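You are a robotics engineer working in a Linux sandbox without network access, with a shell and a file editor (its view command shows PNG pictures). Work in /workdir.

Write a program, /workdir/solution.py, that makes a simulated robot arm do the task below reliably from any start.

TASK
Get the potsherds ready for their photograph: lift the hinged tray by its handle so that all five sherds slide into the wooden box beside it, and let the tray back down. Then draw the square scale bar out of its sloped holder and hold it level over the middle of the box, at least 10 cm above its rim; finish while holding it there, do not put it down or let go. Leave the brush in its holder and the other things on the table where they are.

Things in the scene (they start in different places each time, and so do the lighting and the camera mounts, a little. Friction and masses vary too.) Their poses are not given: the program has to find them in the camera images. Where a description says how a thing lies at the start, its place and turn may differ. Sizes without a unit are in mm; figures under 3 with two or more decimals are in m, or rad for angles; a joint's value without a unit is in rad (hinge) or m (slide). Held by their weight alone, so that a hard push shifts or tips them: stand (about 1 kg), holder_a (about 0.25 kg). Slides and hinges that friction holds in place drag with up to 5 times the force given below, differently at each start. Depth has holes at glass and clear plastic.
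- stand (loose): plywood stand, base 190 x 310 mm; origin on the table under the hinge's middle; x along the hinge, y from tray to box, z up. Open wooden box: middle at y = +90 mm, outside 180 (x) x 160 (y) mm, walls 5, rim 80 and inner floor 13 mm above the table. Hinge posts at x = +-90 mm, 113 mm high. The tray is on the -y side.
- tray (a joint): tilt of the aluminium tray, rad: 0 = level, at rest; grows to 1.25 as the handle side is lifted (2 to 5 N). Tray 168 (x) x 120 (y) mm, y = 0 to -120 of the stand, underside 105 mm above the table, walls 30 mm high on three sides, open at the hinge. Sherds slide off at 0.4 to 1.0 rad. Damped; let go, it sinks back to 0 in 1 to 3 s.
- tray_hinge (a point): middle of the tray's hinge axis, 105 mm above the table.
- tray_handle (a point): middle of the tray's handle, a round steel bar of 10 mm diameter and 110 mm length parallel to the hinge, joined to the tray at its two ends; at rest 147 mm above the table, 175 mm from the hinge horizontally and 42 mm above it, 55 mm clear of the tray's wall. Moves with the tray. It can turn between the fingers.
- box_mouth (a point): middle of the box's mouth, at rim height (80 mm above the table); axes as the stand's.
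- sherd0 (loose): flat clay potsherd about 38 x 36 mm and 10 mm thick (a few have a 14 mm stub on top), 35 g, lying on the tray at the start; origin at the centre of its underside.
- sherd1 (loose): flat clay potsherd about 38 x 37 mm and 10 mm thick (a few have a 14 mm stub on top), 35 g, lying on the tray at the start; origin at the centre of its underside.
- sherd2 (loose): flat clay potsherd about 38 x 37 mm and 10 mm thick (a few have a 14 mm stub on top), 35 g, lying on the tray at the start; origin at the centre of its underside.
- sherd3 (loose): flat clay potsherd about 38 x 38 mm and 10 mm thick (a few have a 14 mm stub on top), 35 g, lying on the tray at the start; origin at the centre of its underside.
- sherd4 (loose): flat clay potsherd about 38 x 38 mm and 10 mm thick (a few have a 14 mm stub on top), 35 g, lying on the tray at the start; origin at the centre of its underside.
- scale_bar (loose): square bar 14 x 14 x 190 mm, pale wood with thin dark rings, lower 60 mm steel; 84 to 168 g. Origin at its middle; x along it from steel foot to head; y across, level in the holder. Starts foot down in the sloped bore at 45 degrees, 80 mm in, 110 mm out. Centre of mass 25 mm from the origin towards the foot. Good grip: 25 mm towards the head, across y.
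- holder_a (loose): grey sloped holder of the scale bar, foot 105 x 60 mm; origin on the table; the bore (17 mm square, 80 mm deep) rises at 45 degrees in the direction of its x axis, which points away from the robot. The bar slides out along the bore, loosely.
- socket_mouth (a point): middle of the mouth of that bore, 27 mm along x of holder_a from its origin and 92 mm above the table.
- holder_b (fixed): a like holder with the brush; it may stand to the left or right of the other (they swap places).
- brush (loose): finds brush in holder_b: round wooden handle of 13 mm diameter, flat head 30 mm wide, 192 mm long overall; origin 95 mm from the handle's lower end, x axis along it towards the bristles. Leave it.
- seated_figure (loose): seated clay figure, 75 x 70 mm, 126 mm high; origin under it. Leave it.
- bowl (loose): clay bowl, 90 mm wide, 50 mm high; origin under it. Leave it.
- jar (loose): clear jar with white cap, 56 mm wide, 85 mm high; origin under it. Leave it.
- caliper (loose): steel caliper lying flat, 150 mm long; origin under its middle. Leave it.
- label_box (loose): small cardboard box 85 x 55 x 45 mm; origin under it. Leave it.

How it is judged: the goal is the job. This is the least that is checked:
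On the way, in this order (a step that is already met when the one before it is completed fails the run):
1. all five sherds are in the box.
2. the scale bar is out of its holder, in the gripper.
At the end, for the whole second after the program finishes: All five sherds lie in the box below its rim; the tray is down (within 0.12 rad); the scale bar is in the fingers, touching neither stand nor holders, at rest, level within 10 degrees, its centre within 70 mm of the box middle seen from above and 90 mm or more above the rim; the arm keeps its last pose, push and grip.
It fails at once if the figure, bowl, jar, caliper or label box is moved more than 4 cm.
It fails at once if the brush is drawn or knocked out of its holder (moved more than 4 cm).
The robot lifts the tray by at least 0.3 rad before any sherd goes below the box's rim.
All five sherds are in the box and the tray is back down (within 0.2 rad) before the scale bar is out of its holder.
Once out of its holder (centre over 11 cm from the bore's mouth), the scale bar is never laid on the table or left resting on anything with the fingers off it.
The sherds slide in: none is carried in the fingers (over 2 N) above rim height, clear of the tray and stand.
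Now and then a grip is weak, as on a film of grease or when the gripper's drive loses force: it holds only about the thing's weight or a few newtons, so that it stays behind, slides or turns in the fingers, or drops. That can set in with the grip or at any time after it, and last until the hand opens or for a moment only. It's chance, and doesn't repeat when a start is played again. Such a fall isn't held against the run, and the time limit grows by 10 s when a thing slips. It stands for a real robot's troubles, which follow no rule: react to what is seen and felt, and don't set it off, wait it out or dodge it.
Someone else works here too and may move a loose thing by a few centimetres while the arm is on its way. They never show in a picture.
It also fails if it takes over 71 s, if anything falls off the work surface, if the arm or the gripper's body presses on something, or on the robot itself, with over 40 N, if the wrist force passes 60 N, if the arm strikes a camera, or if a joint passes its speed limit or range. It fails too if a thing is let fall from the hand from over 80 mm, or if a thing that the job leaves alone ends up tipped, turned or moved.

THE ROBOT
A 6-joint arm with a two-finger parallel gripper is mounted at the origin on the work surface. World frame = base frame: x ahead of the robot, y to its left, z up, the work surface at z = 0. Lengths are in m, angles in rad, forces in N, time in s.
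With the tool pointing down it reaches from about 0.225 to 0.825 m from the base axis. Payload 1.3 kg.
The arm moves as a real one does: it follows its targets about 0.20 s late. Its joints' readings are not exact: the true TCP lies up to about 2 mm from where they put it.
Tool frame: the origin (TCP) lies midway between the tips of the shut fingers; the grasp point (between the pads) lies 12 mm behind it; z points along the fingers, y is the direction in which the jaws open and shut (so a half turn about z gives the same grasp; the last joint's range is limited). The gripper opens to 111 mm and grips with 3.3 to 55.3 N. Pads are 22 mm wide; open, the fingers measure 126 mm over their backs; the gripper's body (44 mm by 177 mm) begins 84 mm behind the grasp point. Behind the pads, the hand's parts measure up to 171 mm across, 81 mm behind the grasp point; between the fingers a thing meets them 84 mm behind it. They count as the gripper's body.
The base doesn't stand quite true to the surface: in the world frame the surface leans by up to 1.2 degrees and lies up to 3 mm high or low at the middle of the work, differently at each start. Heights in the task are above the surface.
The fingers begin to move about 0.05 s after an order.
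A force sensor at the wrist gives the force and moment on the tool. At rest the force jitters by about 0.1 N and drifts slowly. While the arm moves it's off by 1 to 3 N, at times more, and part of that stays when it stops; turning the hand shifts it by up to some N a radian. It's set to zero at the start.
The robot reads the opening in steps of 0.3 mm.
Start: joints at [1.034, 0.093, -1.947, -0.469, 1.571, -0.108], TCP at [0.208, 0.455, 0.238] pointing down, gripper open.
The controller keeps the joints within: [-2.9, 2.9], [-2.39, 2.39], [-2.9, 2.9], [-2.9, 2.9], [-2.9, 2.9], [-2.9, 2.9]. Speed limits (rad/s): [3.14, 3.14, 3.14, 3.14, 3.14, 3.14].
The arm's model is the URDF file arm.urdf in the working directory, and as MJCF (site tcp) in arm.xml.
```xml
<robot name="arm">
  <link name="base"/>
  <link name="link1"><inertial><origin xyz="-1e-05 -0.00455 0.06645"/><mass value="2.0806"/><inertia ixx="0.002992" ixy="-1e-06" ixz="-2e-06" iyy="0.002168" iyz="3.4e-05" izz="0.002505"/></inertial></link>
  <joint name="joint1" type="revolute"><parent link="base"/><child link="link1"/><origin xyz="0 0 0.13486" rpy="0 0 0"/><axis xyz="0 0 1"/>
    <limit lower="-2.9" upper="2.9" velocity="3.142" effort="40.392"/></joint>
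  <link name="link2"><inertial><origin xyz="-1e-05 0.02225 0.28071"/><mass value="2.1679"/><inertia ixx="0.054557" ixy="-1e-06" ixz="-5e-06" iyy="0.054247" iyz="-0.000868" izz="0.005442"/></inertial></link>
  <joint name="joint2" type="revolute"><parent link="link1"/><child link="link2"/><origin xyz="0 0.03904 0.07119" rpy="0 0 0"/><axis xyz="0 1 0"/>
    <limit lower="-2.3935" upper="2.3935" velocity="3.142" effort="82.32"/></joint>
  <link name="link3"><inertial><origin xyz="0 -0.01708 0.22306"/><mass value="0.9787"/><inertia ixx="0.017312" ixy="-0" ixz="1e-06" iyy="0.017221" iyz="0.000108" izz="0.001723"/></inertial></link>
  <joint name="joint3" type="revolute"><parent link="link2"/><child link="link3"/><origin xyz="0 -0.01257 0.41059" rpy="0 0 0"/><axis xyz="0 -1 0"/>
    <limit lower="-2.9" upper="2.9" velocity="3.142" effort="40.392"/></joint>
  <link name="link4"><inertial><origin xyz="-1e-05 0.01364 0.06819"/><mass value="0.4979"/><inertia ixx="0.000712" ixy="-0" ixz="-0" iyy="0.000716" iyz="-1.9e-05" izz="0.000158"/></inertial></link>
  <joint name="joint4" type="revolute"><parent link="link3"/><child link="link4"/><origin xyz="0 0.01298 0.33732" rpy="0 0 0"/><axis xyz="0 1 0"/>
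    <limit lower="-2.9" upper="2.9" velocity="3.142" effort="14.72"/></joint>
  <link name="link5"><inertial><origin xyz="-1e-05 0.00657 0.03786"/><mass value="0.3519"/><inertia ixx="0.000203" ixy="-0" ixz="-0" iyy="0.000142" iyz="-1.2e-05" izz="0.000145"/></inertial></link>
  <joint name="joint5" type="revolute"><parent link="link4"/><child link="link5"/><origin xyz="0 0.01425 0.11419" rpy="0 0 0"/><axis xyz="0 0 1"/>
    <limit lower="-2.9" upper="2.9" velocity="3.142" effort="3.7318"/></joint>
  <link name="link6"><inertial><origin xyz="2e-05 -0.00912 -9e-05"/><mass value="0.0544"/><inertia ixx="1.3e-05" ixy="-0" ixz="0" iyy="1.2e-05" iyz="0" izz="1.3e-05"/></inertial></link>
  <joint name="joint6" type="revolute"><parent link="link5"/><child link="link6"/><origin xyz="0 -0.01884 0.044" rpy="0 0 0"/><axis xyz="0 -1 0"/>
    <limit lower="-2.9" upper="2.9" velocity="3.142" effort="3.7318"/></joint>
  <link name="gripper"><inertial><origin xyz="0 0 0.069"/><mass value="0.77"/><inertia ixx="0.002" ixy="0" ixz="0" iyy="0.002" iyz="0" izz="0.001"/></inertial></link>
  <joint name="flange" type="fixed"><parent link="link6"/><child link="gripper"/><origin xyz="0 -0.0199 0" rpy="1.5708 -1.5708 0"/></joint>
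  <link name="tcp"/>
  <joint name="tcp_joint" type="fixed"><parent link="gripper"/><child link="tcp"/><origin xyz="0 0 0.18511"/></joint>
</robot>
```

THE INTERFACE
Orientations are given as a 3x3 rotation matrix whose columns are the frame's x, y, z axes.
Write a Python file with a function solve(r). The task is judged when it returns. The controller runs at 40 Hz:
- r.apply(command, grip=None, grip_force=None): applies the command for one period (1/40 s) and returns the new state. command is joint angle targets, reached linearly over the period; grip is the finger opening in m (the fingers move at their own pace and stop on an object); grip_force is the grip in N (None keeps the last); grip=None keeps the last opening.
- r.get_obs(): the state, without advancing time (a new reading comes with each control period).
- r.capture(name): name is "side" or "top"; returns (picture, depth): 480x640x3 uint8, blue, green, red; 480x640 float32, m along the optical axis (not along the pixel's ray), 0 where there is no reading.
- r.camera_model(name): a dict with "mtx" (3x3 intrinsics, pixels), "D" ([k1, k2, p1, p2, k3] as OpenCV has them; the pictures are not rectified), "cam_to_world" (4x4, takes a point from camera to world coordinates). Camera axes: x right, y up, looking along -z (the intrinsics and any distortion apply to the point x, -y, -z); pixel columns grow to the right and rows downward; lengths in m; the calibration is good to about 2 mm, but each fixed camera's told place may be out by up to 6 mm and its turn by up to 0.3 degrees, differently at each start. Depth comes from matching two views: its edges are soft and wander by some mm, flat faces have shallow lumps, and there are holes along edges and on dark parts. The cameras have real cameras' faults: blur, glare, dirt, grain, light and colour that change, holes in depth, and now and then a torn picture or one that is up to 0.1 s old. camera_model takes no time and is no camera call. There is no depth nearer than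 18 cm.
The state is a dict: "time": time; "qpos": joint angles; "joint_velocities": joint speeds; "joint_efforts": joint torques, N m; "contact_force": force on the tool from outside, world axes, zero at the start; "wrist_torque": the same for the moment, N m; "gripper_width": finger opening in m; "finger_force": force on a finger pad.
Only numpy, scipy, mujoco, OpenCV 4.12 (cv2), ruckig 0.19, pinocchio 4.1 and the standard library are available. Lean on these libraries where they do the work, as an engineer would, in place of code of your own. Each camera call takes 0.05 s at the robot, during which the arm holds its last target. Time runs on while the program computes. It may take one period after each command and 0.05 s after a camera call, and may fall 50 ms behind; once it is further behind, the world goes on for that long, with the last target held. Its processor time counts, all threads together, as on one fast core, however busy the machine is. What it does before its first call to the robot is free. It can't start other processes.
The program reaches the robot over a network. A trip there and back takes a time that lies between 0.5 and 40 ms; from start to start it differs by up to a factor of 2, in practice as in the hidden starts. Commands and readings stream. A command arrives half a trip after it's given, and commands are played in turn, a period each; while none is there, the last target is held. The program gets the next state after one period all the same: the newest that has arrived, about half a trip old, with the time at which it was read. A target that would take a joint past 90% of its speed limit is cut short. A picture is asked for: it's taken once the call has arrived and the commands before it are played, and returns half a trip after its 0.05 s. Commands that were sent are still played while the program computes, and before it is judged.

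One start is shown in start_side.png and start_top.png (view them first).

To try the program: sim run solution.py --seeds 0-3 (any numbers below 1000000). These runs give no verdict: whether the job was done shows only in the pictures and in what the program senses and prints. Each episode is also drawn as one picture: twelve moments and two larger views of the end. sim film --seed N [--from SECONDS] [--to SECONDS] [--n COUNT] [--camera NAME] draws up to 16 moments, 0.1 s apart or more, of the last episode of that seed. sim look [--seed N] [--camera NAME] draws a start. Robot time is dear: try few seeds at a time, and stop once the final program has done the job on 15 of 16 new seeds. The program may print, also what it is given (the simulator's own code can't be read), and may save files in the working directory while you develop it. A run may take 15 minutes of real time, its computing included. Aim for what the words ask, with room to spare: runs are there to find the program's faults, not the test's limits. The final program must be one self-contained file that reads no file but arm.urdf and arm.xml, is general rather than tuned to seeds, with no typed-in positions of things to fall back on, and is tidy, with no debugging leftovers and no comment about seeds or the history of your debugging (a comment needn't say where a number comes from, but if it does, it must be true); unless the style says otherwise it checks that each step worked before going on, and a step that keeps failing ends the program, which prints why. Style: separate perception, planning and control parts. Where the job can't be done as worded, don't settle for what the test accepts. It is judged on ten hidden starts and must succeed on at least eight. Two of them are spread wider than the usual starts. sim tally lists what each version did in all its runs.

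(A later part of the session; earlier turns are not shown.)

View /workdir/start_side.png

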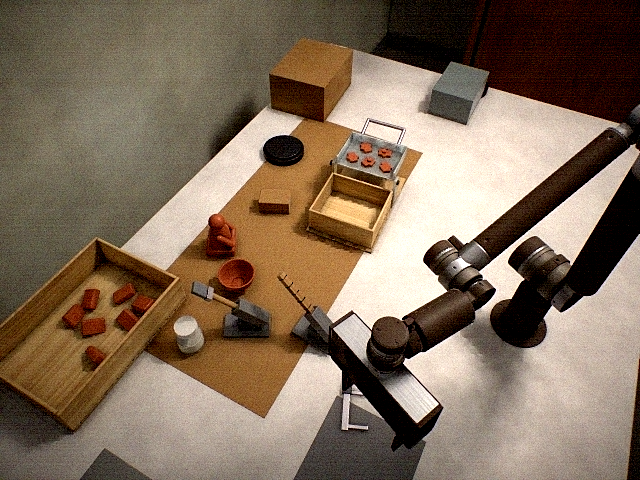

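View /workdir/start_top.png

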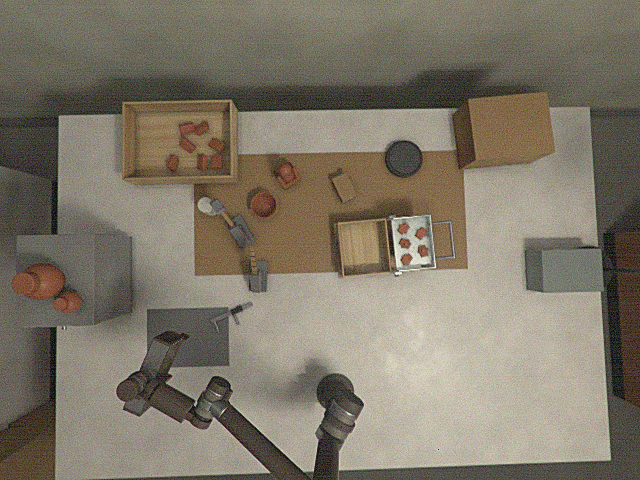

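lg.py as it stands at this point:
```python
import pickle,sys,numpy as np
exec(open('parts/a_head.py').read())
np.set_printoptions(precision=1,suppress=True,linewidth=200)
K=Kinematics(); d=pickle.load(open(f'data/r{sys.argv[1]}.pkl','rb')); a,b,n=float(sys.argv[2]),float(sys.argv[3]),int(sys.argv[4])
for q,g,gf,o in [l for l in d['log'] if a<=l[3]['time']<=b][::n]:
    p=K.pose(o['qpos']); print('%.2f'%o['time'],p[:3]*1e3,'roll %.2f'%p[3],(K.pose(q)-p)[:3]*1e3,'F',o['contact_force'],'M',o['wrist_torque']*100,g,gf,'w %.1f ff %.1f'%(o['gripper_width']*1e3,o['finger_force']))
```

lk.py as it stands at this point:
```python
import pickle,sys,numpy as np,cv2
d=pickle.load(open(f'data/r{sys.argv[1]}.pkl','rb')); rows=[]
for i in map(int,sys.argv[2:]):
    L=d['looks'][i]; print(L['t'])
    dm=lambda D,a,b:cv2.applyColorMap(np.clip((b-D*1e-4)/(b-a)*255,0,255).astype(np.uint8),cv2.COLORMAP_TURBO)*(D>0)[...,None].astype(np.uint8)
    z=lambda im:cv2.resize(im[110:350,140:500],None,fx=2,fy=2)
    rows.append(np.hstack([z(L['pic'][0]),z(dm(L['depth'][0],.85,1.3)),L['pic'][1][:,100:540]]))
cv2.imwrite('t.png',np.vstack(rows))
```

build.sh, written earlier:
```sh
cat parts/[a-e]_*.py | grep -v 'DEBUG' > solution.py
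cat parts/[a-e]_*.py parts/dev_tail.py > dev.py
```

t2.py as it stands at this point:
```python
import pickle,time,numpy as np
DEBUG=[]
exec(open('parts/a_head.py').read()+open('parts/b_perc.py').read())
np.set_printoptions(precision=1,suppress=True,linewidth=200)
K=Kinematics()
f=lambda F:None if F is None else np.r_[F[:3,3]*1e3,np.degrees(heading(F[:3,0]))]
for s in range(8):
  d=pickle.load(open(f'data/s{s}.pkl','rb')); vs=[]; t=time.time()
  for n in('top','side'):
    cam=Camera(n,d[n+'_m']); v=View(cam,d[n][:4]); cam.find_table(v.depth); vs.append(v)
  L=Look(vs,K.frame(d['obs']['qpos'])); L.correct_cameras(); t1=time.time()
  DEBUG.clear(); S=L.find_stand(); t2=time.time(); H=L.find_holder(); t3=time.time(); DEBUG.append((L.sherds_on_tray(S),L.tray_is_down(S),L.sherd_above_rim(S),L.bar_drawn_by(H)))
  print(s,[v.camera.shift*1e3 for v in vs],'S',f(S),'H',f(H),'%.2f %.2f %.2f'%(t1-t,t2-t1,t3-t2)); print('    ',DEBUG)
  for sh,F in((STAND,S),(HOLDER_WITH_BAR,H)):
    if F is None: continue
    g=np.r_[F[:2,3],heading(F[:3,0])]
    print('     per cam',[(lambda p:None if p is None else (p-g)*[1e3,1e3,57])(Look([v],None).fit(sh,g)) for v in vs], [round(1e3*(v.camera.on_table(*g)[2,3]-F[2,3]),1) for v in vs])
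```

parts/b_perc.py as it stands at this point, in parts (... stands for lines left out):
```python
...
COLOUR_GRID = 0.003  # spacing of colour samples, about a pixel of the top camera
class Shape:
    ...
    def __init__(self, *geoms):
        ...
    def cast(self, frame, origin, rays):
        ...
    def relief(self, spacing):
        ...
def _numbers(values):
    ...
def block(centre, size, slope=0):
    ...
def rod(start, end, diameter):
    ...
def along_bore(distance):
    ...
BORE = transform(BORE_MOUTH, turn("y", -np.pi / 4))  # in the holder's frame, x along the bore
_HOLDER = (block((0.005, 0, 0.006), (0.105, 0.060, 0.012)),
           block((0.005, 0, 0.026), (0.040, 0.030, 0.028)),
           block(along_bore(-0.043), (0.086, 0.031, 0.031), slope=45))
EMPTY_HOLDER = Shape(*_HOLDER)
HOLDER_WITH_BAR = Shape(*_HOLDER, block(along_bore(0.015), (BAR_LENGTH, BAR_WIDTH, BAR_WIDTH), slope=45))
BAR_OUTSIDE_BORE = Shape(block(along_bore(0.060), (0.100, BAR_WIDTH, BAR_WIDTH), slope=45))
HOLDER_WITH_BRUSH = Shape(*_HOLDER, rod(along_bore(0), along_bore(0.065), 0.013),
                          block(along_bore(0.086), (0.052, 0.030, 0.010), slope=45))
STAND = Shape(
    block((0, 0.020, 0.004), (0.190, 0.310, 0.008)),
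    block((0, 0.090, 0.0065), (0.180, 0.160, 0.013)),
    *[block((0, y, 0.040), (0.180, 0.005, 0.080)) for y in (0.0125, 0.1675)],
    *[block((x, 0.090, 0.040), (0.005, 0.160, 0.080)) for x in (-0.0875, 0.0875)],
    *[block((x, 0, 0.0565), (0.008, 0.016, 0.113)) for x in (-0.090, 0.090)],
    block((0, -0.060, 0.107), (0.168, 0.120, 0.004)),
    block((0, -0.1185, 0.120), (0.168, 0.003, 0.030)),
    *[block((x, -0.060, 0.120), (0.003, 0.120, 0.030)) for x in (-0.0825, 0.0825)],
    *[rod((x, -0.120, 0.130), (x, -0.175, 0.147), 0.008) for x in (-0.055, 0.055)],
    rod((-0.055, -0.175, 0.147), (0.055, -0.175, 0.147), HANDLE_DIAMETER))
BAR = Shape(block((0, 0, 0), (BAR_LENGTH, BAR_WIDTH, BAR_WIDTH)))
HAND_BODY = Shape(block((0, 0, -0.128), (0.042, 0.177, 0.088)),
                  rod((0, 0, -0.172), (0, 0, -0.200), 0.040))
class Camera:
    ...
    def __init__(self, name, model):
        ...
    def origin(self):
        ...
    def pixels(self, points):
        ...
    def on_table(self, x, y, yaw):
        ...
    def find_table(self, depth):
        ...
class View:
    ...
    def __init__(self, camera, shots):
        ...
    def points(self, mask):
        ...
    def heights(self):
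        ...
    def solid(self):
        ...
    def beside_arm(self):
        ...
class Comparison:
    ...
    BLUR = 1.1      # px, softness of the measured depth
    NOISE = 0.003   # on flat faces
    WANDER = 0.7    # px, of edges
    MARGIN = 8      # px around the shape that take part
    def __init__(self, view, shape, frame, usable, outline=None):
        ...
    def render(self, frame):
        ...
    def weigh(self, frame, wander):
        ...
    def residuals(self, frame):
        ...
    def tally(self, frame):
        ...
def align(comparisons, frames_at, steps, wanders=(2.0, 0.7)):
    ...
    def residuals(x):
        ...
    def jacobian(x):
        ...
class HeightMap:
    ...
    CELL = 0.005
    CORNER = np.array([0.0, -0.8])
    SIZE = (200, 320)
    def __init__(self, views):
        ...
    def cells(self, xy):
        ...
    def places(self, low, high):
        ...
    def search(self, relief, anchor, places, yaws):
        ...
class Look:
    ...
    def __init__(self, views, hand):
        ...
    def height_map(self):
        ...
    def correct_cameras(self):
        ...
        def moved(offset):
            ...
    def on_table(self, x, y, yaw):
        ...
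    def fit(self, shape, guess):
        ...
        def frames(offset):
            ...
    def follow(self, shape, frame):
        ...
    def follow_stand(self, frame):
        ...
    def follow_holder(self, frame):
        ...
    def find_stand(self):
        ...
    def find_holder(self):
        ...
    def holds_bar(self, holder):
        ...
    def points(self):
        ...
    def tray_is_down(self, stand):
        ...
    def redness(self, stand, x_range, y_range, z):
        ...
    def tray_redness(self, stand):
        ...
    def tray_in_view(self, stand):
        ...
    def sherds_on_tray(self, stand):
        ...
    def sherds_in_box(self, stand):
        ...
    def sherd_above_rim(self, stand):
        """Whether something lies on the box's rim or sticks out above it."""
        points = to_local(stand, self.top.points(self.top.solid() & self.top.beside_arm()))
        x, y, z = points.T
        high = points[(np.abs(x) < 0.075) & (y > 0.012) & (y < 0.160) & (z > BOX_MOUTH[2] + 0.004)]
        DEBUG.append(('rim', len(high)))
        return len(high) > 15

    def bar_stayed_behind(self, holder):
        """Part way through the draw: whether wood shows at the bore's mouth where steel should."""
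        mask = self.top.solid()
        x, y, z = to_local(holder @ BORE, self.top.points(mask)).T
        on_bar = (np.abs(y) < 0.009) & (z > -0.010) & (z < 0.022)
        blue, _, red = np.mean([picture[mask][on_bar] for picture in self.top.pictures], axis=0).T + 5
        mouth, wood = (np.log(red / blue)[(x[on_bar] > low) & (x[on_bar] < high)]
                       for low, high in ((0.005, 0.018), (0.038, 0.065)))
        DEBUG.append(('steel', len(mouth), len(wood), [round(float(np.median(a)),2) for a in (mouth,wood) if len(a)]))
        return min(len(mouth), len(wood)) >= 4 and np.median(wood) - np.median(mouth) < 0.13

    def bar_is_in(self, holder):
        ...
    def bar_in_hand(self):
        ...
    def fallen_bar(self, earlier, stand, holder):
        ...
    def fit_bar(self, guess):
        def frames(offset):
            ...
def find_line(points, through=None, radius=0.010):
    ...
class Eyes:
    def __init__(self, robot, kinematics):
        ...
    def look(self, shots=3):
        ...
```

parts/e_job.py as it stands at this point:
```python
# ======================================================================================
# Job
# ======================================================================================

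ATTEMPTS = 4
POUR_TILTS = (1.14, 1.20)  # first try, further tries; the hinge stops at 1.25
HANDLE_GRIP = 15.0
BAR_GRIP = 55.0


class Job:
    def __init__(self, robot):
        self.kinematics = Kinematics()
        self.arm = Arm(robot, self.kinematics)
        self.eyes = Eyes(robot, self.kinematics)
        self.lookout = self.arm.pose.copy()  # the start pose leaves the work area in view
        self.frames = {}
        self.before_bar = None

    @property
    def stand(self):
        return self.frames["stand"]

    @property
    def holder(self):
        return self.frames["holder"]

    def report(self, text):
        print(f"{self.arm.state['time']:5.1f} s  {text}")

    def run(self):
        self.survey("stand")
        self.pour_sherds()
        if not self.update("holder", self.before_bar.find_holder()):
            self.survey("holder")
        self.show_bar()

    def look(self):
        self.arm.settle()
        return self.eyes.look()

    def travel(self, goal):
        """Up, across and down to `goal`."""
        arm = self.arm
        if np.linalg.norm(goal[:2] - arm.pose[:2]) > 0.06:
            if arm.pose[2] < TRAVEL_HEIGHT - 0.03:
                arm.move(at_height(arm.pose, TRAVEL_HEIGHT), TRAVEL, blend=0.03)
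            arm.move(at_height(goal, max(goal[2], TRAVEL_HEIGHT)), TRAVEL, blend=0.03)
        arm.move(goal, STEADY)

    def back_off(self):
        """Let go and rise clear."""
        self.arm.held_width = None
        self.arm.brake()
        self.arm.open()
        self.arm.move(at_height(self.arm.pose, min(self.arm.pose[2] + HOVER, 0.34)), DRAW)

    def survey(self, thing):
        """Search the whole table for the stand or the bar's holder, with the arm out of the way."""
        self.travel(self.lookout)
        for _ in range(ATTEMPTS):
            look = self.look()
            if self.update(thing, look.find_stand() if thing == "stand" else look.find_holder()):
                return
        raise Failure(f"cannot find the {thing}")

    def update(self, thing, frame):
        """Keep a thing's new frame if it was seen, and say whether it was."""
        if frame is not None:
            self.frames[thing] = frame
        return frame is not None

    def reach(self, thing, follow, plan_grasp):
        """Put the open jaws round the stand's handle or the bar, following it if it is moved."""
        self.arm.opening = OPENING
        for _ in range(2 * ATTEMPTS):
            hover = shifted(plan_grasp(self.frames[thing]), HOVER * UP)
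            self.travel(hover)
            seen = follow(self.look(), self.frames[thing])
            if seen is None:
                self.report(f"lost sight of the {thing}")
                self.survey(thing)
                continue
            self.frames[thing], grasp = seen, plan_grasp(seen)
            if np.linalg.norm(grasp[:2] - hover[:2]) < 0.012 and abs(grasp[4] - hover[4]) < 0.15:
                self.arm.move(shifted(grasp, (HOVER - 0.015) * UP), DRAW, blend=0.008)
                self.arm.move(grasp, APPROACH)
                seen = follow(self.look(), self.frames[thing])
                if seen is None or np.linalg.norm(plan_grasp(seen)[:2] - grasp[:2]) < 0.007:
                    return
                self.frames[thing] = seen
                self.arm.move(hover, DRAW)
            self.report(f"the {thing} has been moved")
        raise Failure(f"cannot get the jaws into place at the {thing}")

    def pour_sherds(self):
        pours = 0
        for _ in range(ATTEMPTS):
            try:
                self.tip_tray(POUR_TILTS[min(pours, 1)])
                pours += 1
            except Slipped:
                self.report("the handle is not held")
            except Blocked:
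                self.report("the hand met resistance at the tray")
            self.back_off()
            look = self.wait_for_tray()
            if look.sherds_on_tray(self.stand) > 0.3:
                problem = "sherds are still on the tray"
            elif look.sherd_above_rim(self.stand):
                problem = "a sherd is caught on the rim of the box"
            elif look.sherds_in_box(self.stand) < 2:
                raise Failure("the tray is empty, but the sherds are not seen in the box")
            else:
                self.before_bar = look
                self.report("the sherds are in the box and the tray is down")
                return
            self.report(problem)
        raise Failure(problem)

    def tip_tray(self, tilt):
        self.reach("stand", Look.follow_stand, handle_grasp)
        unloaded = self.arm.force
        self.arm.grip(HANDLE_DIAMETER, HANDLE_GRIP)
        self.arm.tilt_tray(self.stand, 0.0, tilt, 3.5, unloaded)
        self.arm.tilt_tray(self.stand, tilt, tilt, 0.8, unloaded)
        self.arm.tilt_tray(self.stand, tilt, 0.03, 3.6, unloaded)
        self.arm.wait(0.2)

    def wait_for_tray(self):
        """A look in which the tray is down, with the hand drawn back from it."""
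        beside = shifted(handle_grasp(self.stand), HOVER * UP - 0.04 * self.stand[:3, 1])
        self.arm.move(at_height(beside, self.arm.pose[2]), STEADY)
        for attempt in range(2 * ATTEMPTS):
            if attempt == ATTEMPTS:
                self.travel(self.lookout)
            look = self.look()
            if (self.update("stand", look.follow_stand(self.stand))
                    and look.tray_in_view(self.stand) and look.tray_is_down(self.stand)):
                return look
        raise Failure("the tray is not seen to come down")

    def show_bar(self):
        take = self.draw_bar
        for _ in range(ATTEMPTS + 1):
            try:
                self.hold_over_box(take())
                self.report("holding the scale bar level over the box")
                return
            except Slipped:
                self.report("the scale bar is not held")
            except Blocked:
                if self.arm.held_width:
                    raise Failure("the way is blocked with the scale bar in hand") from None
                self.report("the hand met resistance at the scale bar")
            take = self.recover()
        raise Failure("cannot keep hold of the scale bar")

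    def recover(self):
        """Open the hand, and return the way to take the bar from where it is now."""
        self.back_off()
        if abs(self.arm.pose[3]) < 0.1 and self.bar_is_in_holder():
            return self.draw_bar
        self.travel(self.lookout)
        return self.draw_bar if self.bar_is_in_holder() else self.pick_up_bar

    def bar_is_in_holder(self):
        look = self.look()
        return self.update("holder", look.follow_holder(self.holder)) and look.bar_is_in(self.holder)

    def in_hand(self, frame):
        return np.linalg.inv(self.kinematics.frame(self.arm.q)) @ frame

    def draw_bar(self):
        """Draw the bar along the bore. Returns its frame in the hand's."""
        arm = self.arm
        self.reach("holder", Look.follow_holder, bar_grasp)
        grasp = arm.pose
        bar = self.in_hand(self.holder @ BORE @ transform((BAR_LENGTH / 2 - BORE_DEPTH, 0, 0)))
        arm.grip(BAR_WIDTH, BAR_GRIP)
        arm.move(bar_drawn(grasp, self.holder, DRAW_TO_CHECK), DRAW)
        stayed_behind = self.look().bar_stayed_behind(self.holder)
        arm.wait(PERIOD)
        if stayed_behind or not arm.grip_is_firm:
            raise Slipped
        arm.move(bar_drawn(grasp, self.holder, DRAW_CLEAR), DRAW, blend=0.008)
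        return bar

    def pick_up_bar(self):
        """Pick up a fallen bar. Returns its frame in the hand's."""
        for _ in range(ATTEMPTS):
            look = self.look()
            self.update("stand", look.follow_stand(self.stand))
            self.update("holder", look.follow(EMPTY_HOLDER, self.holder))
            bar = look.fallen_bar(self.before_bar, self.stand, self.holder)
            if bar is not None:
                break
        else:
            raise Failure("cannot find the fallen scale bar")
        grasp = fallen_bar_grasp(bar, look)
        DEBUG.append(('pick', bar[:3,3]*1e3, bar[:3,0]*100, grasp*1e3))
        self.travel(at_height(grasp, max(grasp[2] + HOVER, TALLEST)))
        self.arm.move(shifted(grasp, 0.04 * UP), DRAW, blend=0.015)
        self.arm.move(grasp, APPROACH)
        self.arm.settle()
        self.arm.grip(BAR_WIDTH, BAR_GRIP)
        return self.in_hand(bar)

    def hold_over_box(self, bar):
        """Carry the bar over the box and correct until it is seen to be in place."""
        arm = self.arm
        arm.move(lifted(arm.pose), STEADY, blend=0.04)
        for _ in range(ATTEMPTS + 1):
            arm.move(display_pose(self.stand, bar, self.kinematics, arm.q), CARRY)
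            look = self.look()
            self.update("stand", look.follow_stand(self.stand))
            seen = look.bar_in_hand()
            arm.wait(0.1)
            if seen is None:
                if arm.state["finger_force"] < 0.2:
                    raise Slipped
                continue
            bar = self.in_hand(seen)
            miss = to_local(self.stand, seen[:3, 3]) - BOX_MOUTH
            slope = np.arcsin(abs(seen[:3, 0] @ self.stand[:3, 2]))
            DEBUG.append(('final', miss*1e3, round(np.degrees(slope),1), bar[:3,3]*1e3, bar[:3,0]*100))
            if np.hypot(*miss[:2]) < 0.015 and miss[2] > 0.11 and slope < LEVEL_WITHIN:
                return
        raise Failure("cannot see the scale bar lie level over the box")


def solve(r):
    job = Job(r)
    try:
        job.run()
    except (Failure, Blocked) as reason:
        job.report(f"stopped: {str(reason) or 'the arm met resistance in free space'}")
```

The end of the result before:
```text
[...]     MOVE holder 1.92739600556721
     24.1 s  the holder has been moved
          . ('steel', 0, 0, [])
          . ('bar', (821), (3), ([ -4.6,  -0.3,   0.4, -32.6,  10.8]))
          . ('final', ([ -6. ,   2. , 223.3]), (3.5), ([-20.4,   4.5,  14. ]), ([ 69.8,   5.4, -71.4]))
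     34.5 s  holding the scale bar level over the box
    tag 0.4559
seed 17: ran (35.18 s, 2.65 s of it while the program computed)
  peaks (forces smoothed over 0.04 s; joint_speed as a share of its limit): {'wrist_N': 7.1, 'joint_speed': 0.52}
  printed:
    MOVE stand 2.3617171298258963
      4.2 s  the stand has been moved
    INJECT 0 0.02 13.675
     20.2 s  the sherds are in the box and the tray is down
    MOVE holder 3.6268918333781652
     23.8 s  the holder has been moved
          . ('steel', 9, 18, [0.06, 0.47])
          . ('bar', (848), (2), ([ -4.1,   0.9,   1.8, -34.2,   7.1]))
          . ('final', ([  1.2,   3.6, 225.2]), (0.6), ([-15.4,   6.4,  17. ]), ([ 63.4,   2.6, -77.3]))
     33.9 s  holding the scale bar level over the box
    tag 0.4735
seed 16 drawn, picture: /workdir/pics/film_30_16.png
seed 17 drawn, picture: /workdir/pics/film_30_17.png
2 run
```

```bash
cd /workdir; python lg.py 0.4606 30.4 32 3 | cut -c1-140; python lk.py 0.4606 11; cp t.png t1.png;  python lk.py 0.4440 9; cp t.png t2.png; python lk.py 0.4559 8; python -c "
import cv2,numpy as np; cv2.imwrite('t.png',np.vstack([cv2.imread(f) for f in('t1.png','t2.png','t.png')]))"
```

View /workdir/t.png

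```text
30.72 [528.2  64.  119.5] roll 0.00 [-0.  -0.  -0.1] F [-0.1  0.2 -0.6] M [-2.1  2.2 -0.5] 0.0 8.0 w 43.9 ff 0.0
30.79 [528.2  64.  119.5] roll 0.00 [-0. -0. -0.] F [-0.2  0.1 -0.6] M [-1.7  2.4  0.2] 0.0 8.0 w 40.4 ff 0.0
30.87 [528.2  64.  119.5] roll 0.00 [-0. -0. -0.] F [-0.3  0.1 -0.6] M [-1.4  1.9 -0.1] 0.0 8.0 w 30.5 ff 0.0
30.94 [528.2  64.  119.5] roll 0.00 [-0. -0. -0.] F [-0.2  0.3 -0.6] M [-1.2  2.4 -0.5] 0.0 8.0 w 19.0 ff 0.0
31.02 [528.2  64.  119.5] roll 0.00 [-0.1 -0.  -0.1] F [-0.   0.1 -0.3] M [-1.3  0.3 -1.2] 0.0 8.0 w 14.0 ff 8.0
31.09 [528.2  64.  119.5] roll -0.00 [-0.  -0.  -0.1] F [-0.1 -0.1 -0.3] M [-0.7  1.8  0.4] 0.0 8.0 w 14.0 ff 8.0
31.17 [528.2  64.  119.5] roll -0.00 [-0.  -0.1 -0.1] F [-0.2 -0.  -0.1] M [-0.6  5.  -1.8] 0.0 55.0 w 13.7 ff 41.2
31.24 [528.2  64.1 119.5] roll -0.00 [-0.  -0.1 -0.1] F [-0.2  0.1 -0.6] M [-1.8  3.1 -2. ] 0.0 55.0 w 14.0 ff 6.1
31.32 [528.2  64.1 119.5] roll -0.00 [-0.  -0.1 -0.1] F [-0.2  0.1 -0.5] M [-1.4  3.9 -2.1] 0.0 55.0 w 14.0 ff 5.2
31.39 [528.2  64.1 119.5] roll -0.00 [-0.  -0.1 -0.1] F [-0.3  0.  -0.4] M [-0.2  4.7 -1.9] 0.0 55.0 w 14.0 ff 5.2
31.47 [528.2  64.1 119.5] roll -0.00 [-0.  -0.1 -0.1] F [-0.2 -0.  -0.3] M [-0.6  4.9 -1.9] 0.044 55.0 w 14.0 ff 5.2
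31.54 [528.1  64.  119.5] roll 0.00 [ 0.  -0.1  0. ] F [-0.1  0.  -0.6] M [-1.3  3.2 -1.1] 0.044 55.0 w 20.5 ff 0.0
31.62 [528.2  64.  119.5] roll 0.00 [-0. -0. -0.] F [-0.2  0.2 -0.6] M [-1.6  2.2 -1. ] 0.044 55.0 w 31.1 ff 0.0
31.69 [528.2  64.  119.5] roll 0.00 [ 0. -0.  0.] F [-0.1  0.2 -0.6] M [-1.9  2.4 -0.7] 0.044 55.0 w 40.7 ff 0.0
31.77 [528.2  64.  119.5] roll 0.00 [-0.  -0.1 -0. ] F [ 0.   0.1 -0.6] M [-1.7  2.9 -0.3] 0.044 55.0 w 43.2 ff 0.0
31.84 [528.2  64.  119.5] roll 0.00 [-0. -0. -0.] F [-0.1  0.3 -0.6] M [-1.4  2.  -0.6] 0.044 55.0 w 43.9 ff 0.0
31.92 [528.2  64.  119.5] roll 0.00 [-0.  -0.   0.7] F [-0.2  0.2 -0.5] M [-1.4  2.7 -0.1] 0.044 55.0 w 43.9 ff 0.0
31.99 [528.2  64.  119.5] roll 0.00 [-0.  -0.   3.5] F [-0.1  0.2 -0.6] M [-1.8  2.2  0.1] 0.044 55.0 w 43.9 ff 0.0
36.5083
33.0583
30.4833
```

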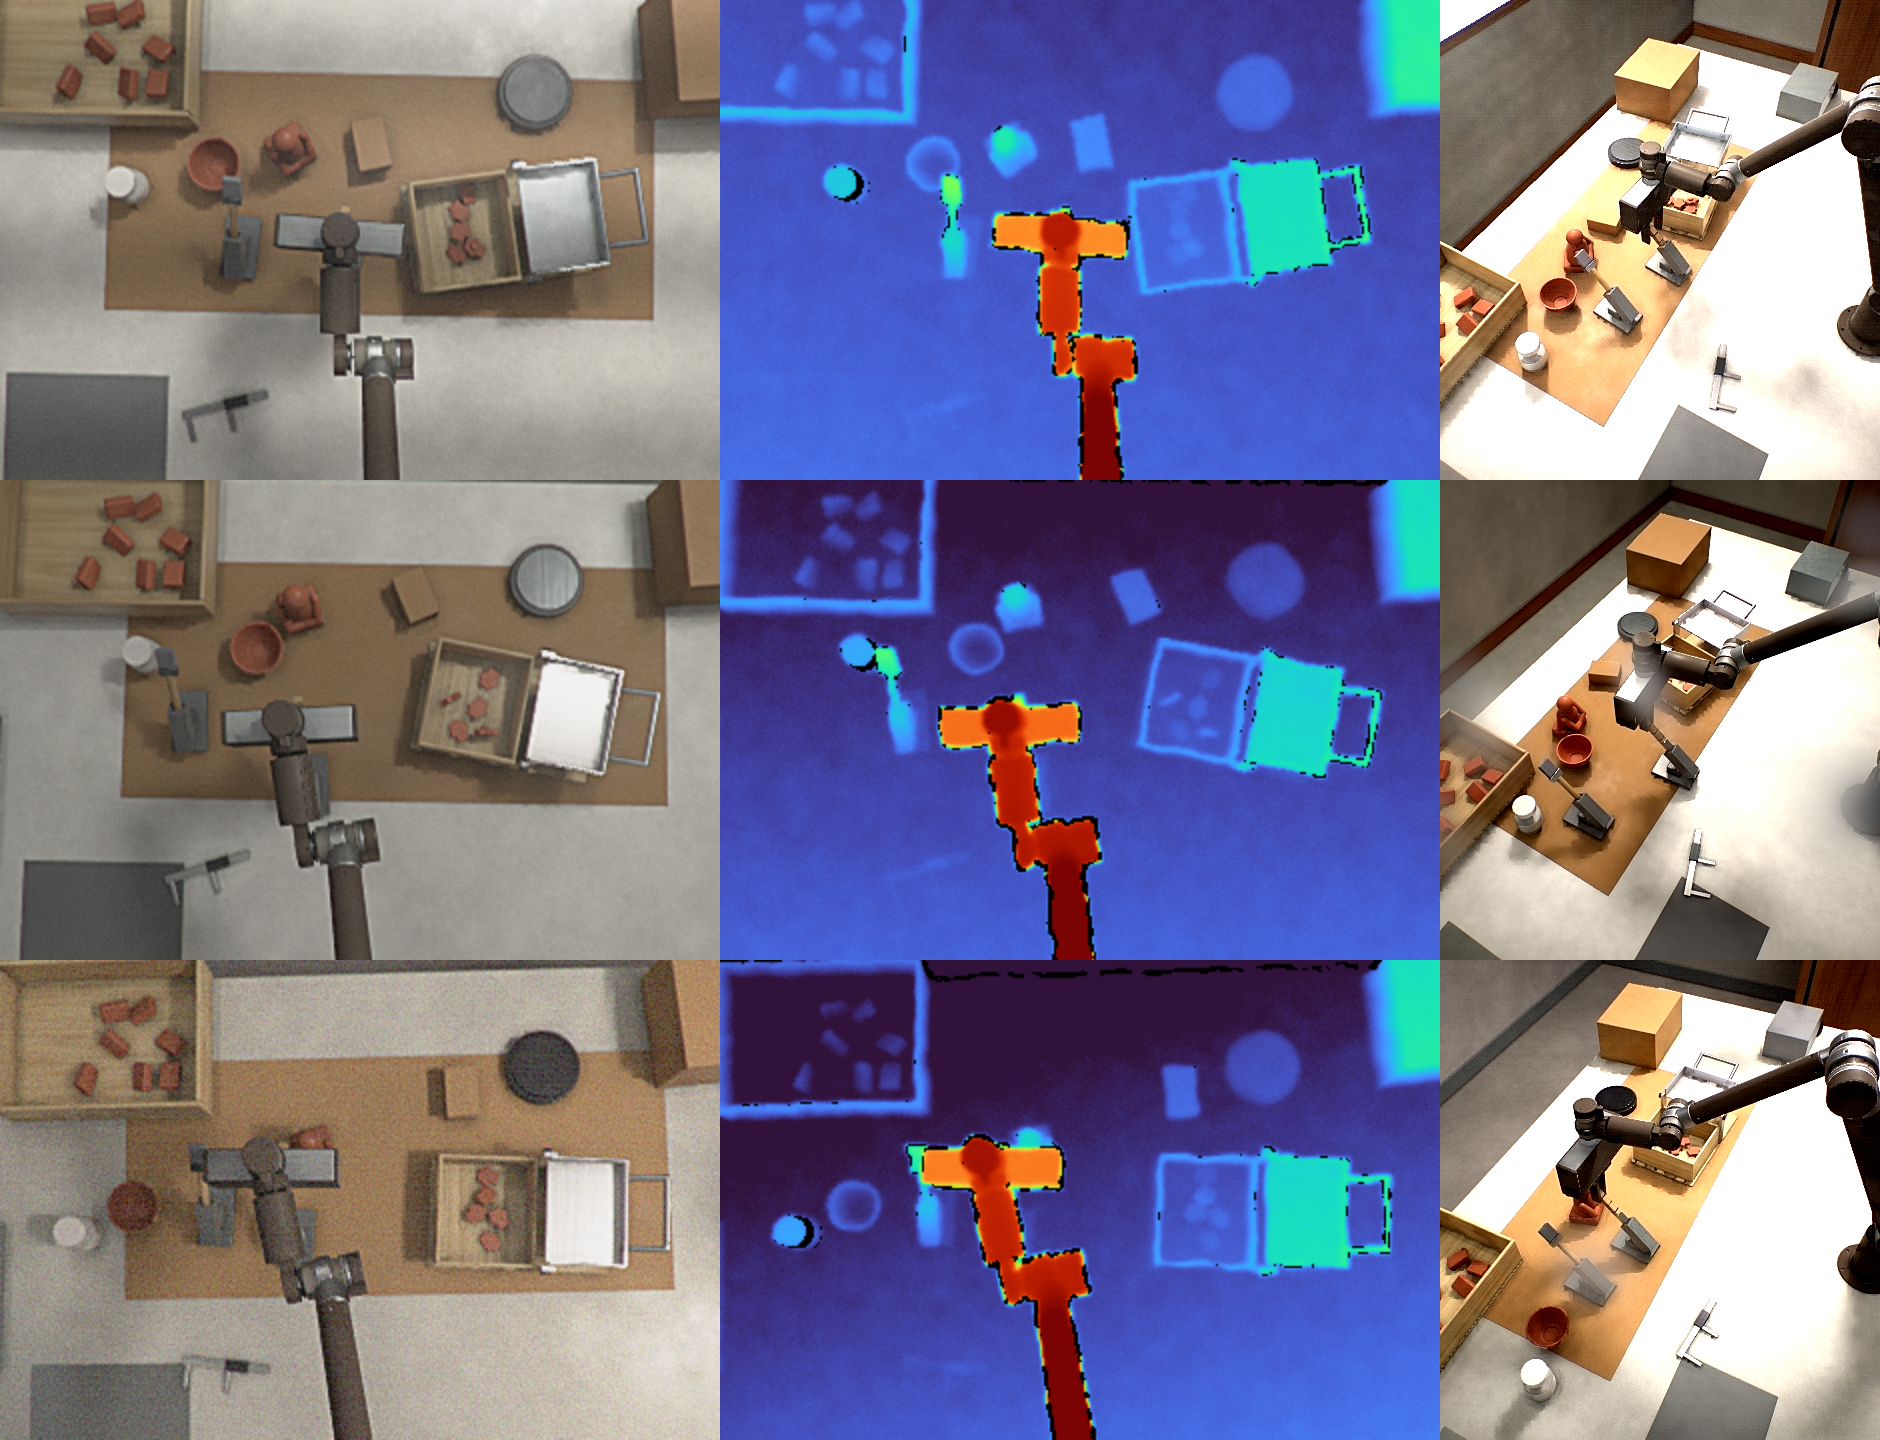

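```bash
cd /workdir; python - <<'E'
def sub(s,a,b):
    assert s.count(a)==1,(s.count(a),a); return s.replace(a,b)
s=open('parts/b_perc.py').read()
s=sub(s,'''    def bar_stayed_behind(self, holder):
        """Part way through the draw: whether wood shows at the bore's mouth where steel should."""
''','''    def bar_stayed_behind(self, holder, drawn):
        """Part way through the draw. The arm often hides one of the two signs."""
        return self.head_is_missing(holder, drawn) or self.wood_at_mouth(holder)

    def head_is_missing(self, holder, drawn):
        frame = holder @ transform(drawn * BORE_AXIS)
        agree, through = sum(Comparison(view, BAR_HEAD, frame, view.valid).tally(frame) for view in self.views)
        DEBUG.append(('head', agree, through))
        return through > max(agree, 10)

    def wood_at_mouth(self, holder):
        """Whether the bar has the same colour at the bore's mouth as further up, so no steel shows."""
''')
s=sub(s,'HOLDER_WITH_BRUSH = ','BAR_HEAD = Shape(block(along_bore(0.095), (0.025, BAR_WIDTH, BAR_WIDTH), slope=45))\nHOLDER_WITH_BRUSH = ')
open('parts/b_perc.py','w').write(s)
s=open('parts/e_job.py').read()
s=sub(s,"bar_stayed_behind(self.holder)","bar_stayed_behind(self.holder, DRAW_TO_CHECK)")
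open('parts/e_job.py','w').write(s)
E
sh build.sh
cat > t4.py <<'E'
import pickle,glob,dev
from dev import *
class Q(list): pass
dev.DEBUG=D=Q()
def mk(d,i):
    L=d['looks'][i]; vs=[]
    for k,n in enumerate(('top','side')):
        c=Camera(n,d['m'][n]); c.find_table(d['looks'][0]['depth'][k]*1e-4); c.shift=L['shift'][k]
        vs.append(View(c,[(L['pic'][k],(L['depth'][k]*1e-4).astype(np.float32))]))
    return Look(vs,L['hand'])
if __name__=='__main__':
  for f in sorted(glob.glob('data/r*.pkl')):
    d=pickle.load(open(f,'rb')); H=mk(d,0).find_holder()
    for i in range(1,len(d['looks'])):
        h=to_local(H@BORE,d['looks'][i]['hand'][:3,3])
        if abs(h[0]-.088)<.007 and np.hypot(*h[1:])<.01:
            L0=mk(d,i-1); H2=L0.follow_holder(H); L=mk(d,i); D.clear(); L.head_is_missing(H2,.05); L.wood_at_mouth(H2); L.head_is_missing(H2,.08); L0.head_is_missing(H2,.05)
            print(f,str(D).replace('np.int64',''))
E
python t4.py
```

```text
data/r0.4262.pkl [('head', (0), (0)), ('steel', 9, 12, [0.1, 0.52]), ('head', (6), (41)), ('head', (7), (83))]
data/r0.4381.pkl [('head', (26), (1)), ('steel', 16, 10, [0.03, 0.36]), ('head', (4), (67)), ('head', (13), (164))]
data/r0.4403.pkl [('head', (118), (0)), ('steel', 11, 12, [0.15, 0.49]), ('head', (18), (94)), ('head', (15), (150))]
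data/r0.4440.pkl [('head', (21), (0)), ('steel', 0, 0, []), ('head', (11), (41)), ('head', (3), (97))]
data/r0.4441.pkl [('head', (127), (0)), ('steel', 13, 20, [0.06, 0.54]), ('head', (23), (127)), ('head', (4), (220))]
data/r0.4481.pkl [('head', (0), (0)), ('steel', 11, 18, [0.0, 0.57]), ('head', (3), (20)), ('head', (29), (124))]
data/r0.4515.pkl [('head', (38), (0)), ('steel', 12, 16, [0.0, 0.31]), ('head', (36), (83)), ('head', (19), (145))]
data/r0.4559.pkl [('head', (10), (1)), ('steel', 0, 0, []), ('head', (3), (47)), ('head', (4), (46))]
data/r0.4571.pkl [('head', (13), (0)), ('steel', 12, 20, [0.02, 0.5]), ('head', (7), (50)), ('head', (11), (173))]
data/r0.4606.pkl [('head', (0), (0)), ('steel', 0, 0, []), ('head', (3), (39)), ('head', (0), (48))]
data/r0.4686.pkl [('head', (0), (0)), ('steel', 9, 26, [0.1, 0.49]), ('head', (13), (36)), ('head', (46), (152))]
data/r0.4735.pkl [('head', (0), (0)), ('steel', 9, 17, [0.05, 0.47]), ('head', (2), (44)), ('head', (3), (140))]
data/r0.4819.pkl [('head', (25), (0)), ('steel', 16, 22, [0.06, 0.53]), ('head', (5), (57)), ('head', (3), (174))]
data/r0.4902.pkl [('head', (26), (0)), ('steel', 12, 16, [0.01, 0.41]), ('head', (13), (37)), ('head', (3), (164))]
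data/r0.4953.pkl [('head', (14), (0)), ('steel', 15, 20, [-0.02, 0.45]), ('head', (18), (129)), ('head', (10), (164))]
data/r0.4962.pkl [('head', (117), (0)), ('steel', 11, 14, [0.1, 0.52]), ('head', (24), (145)), ('head', (8), (192))]
```

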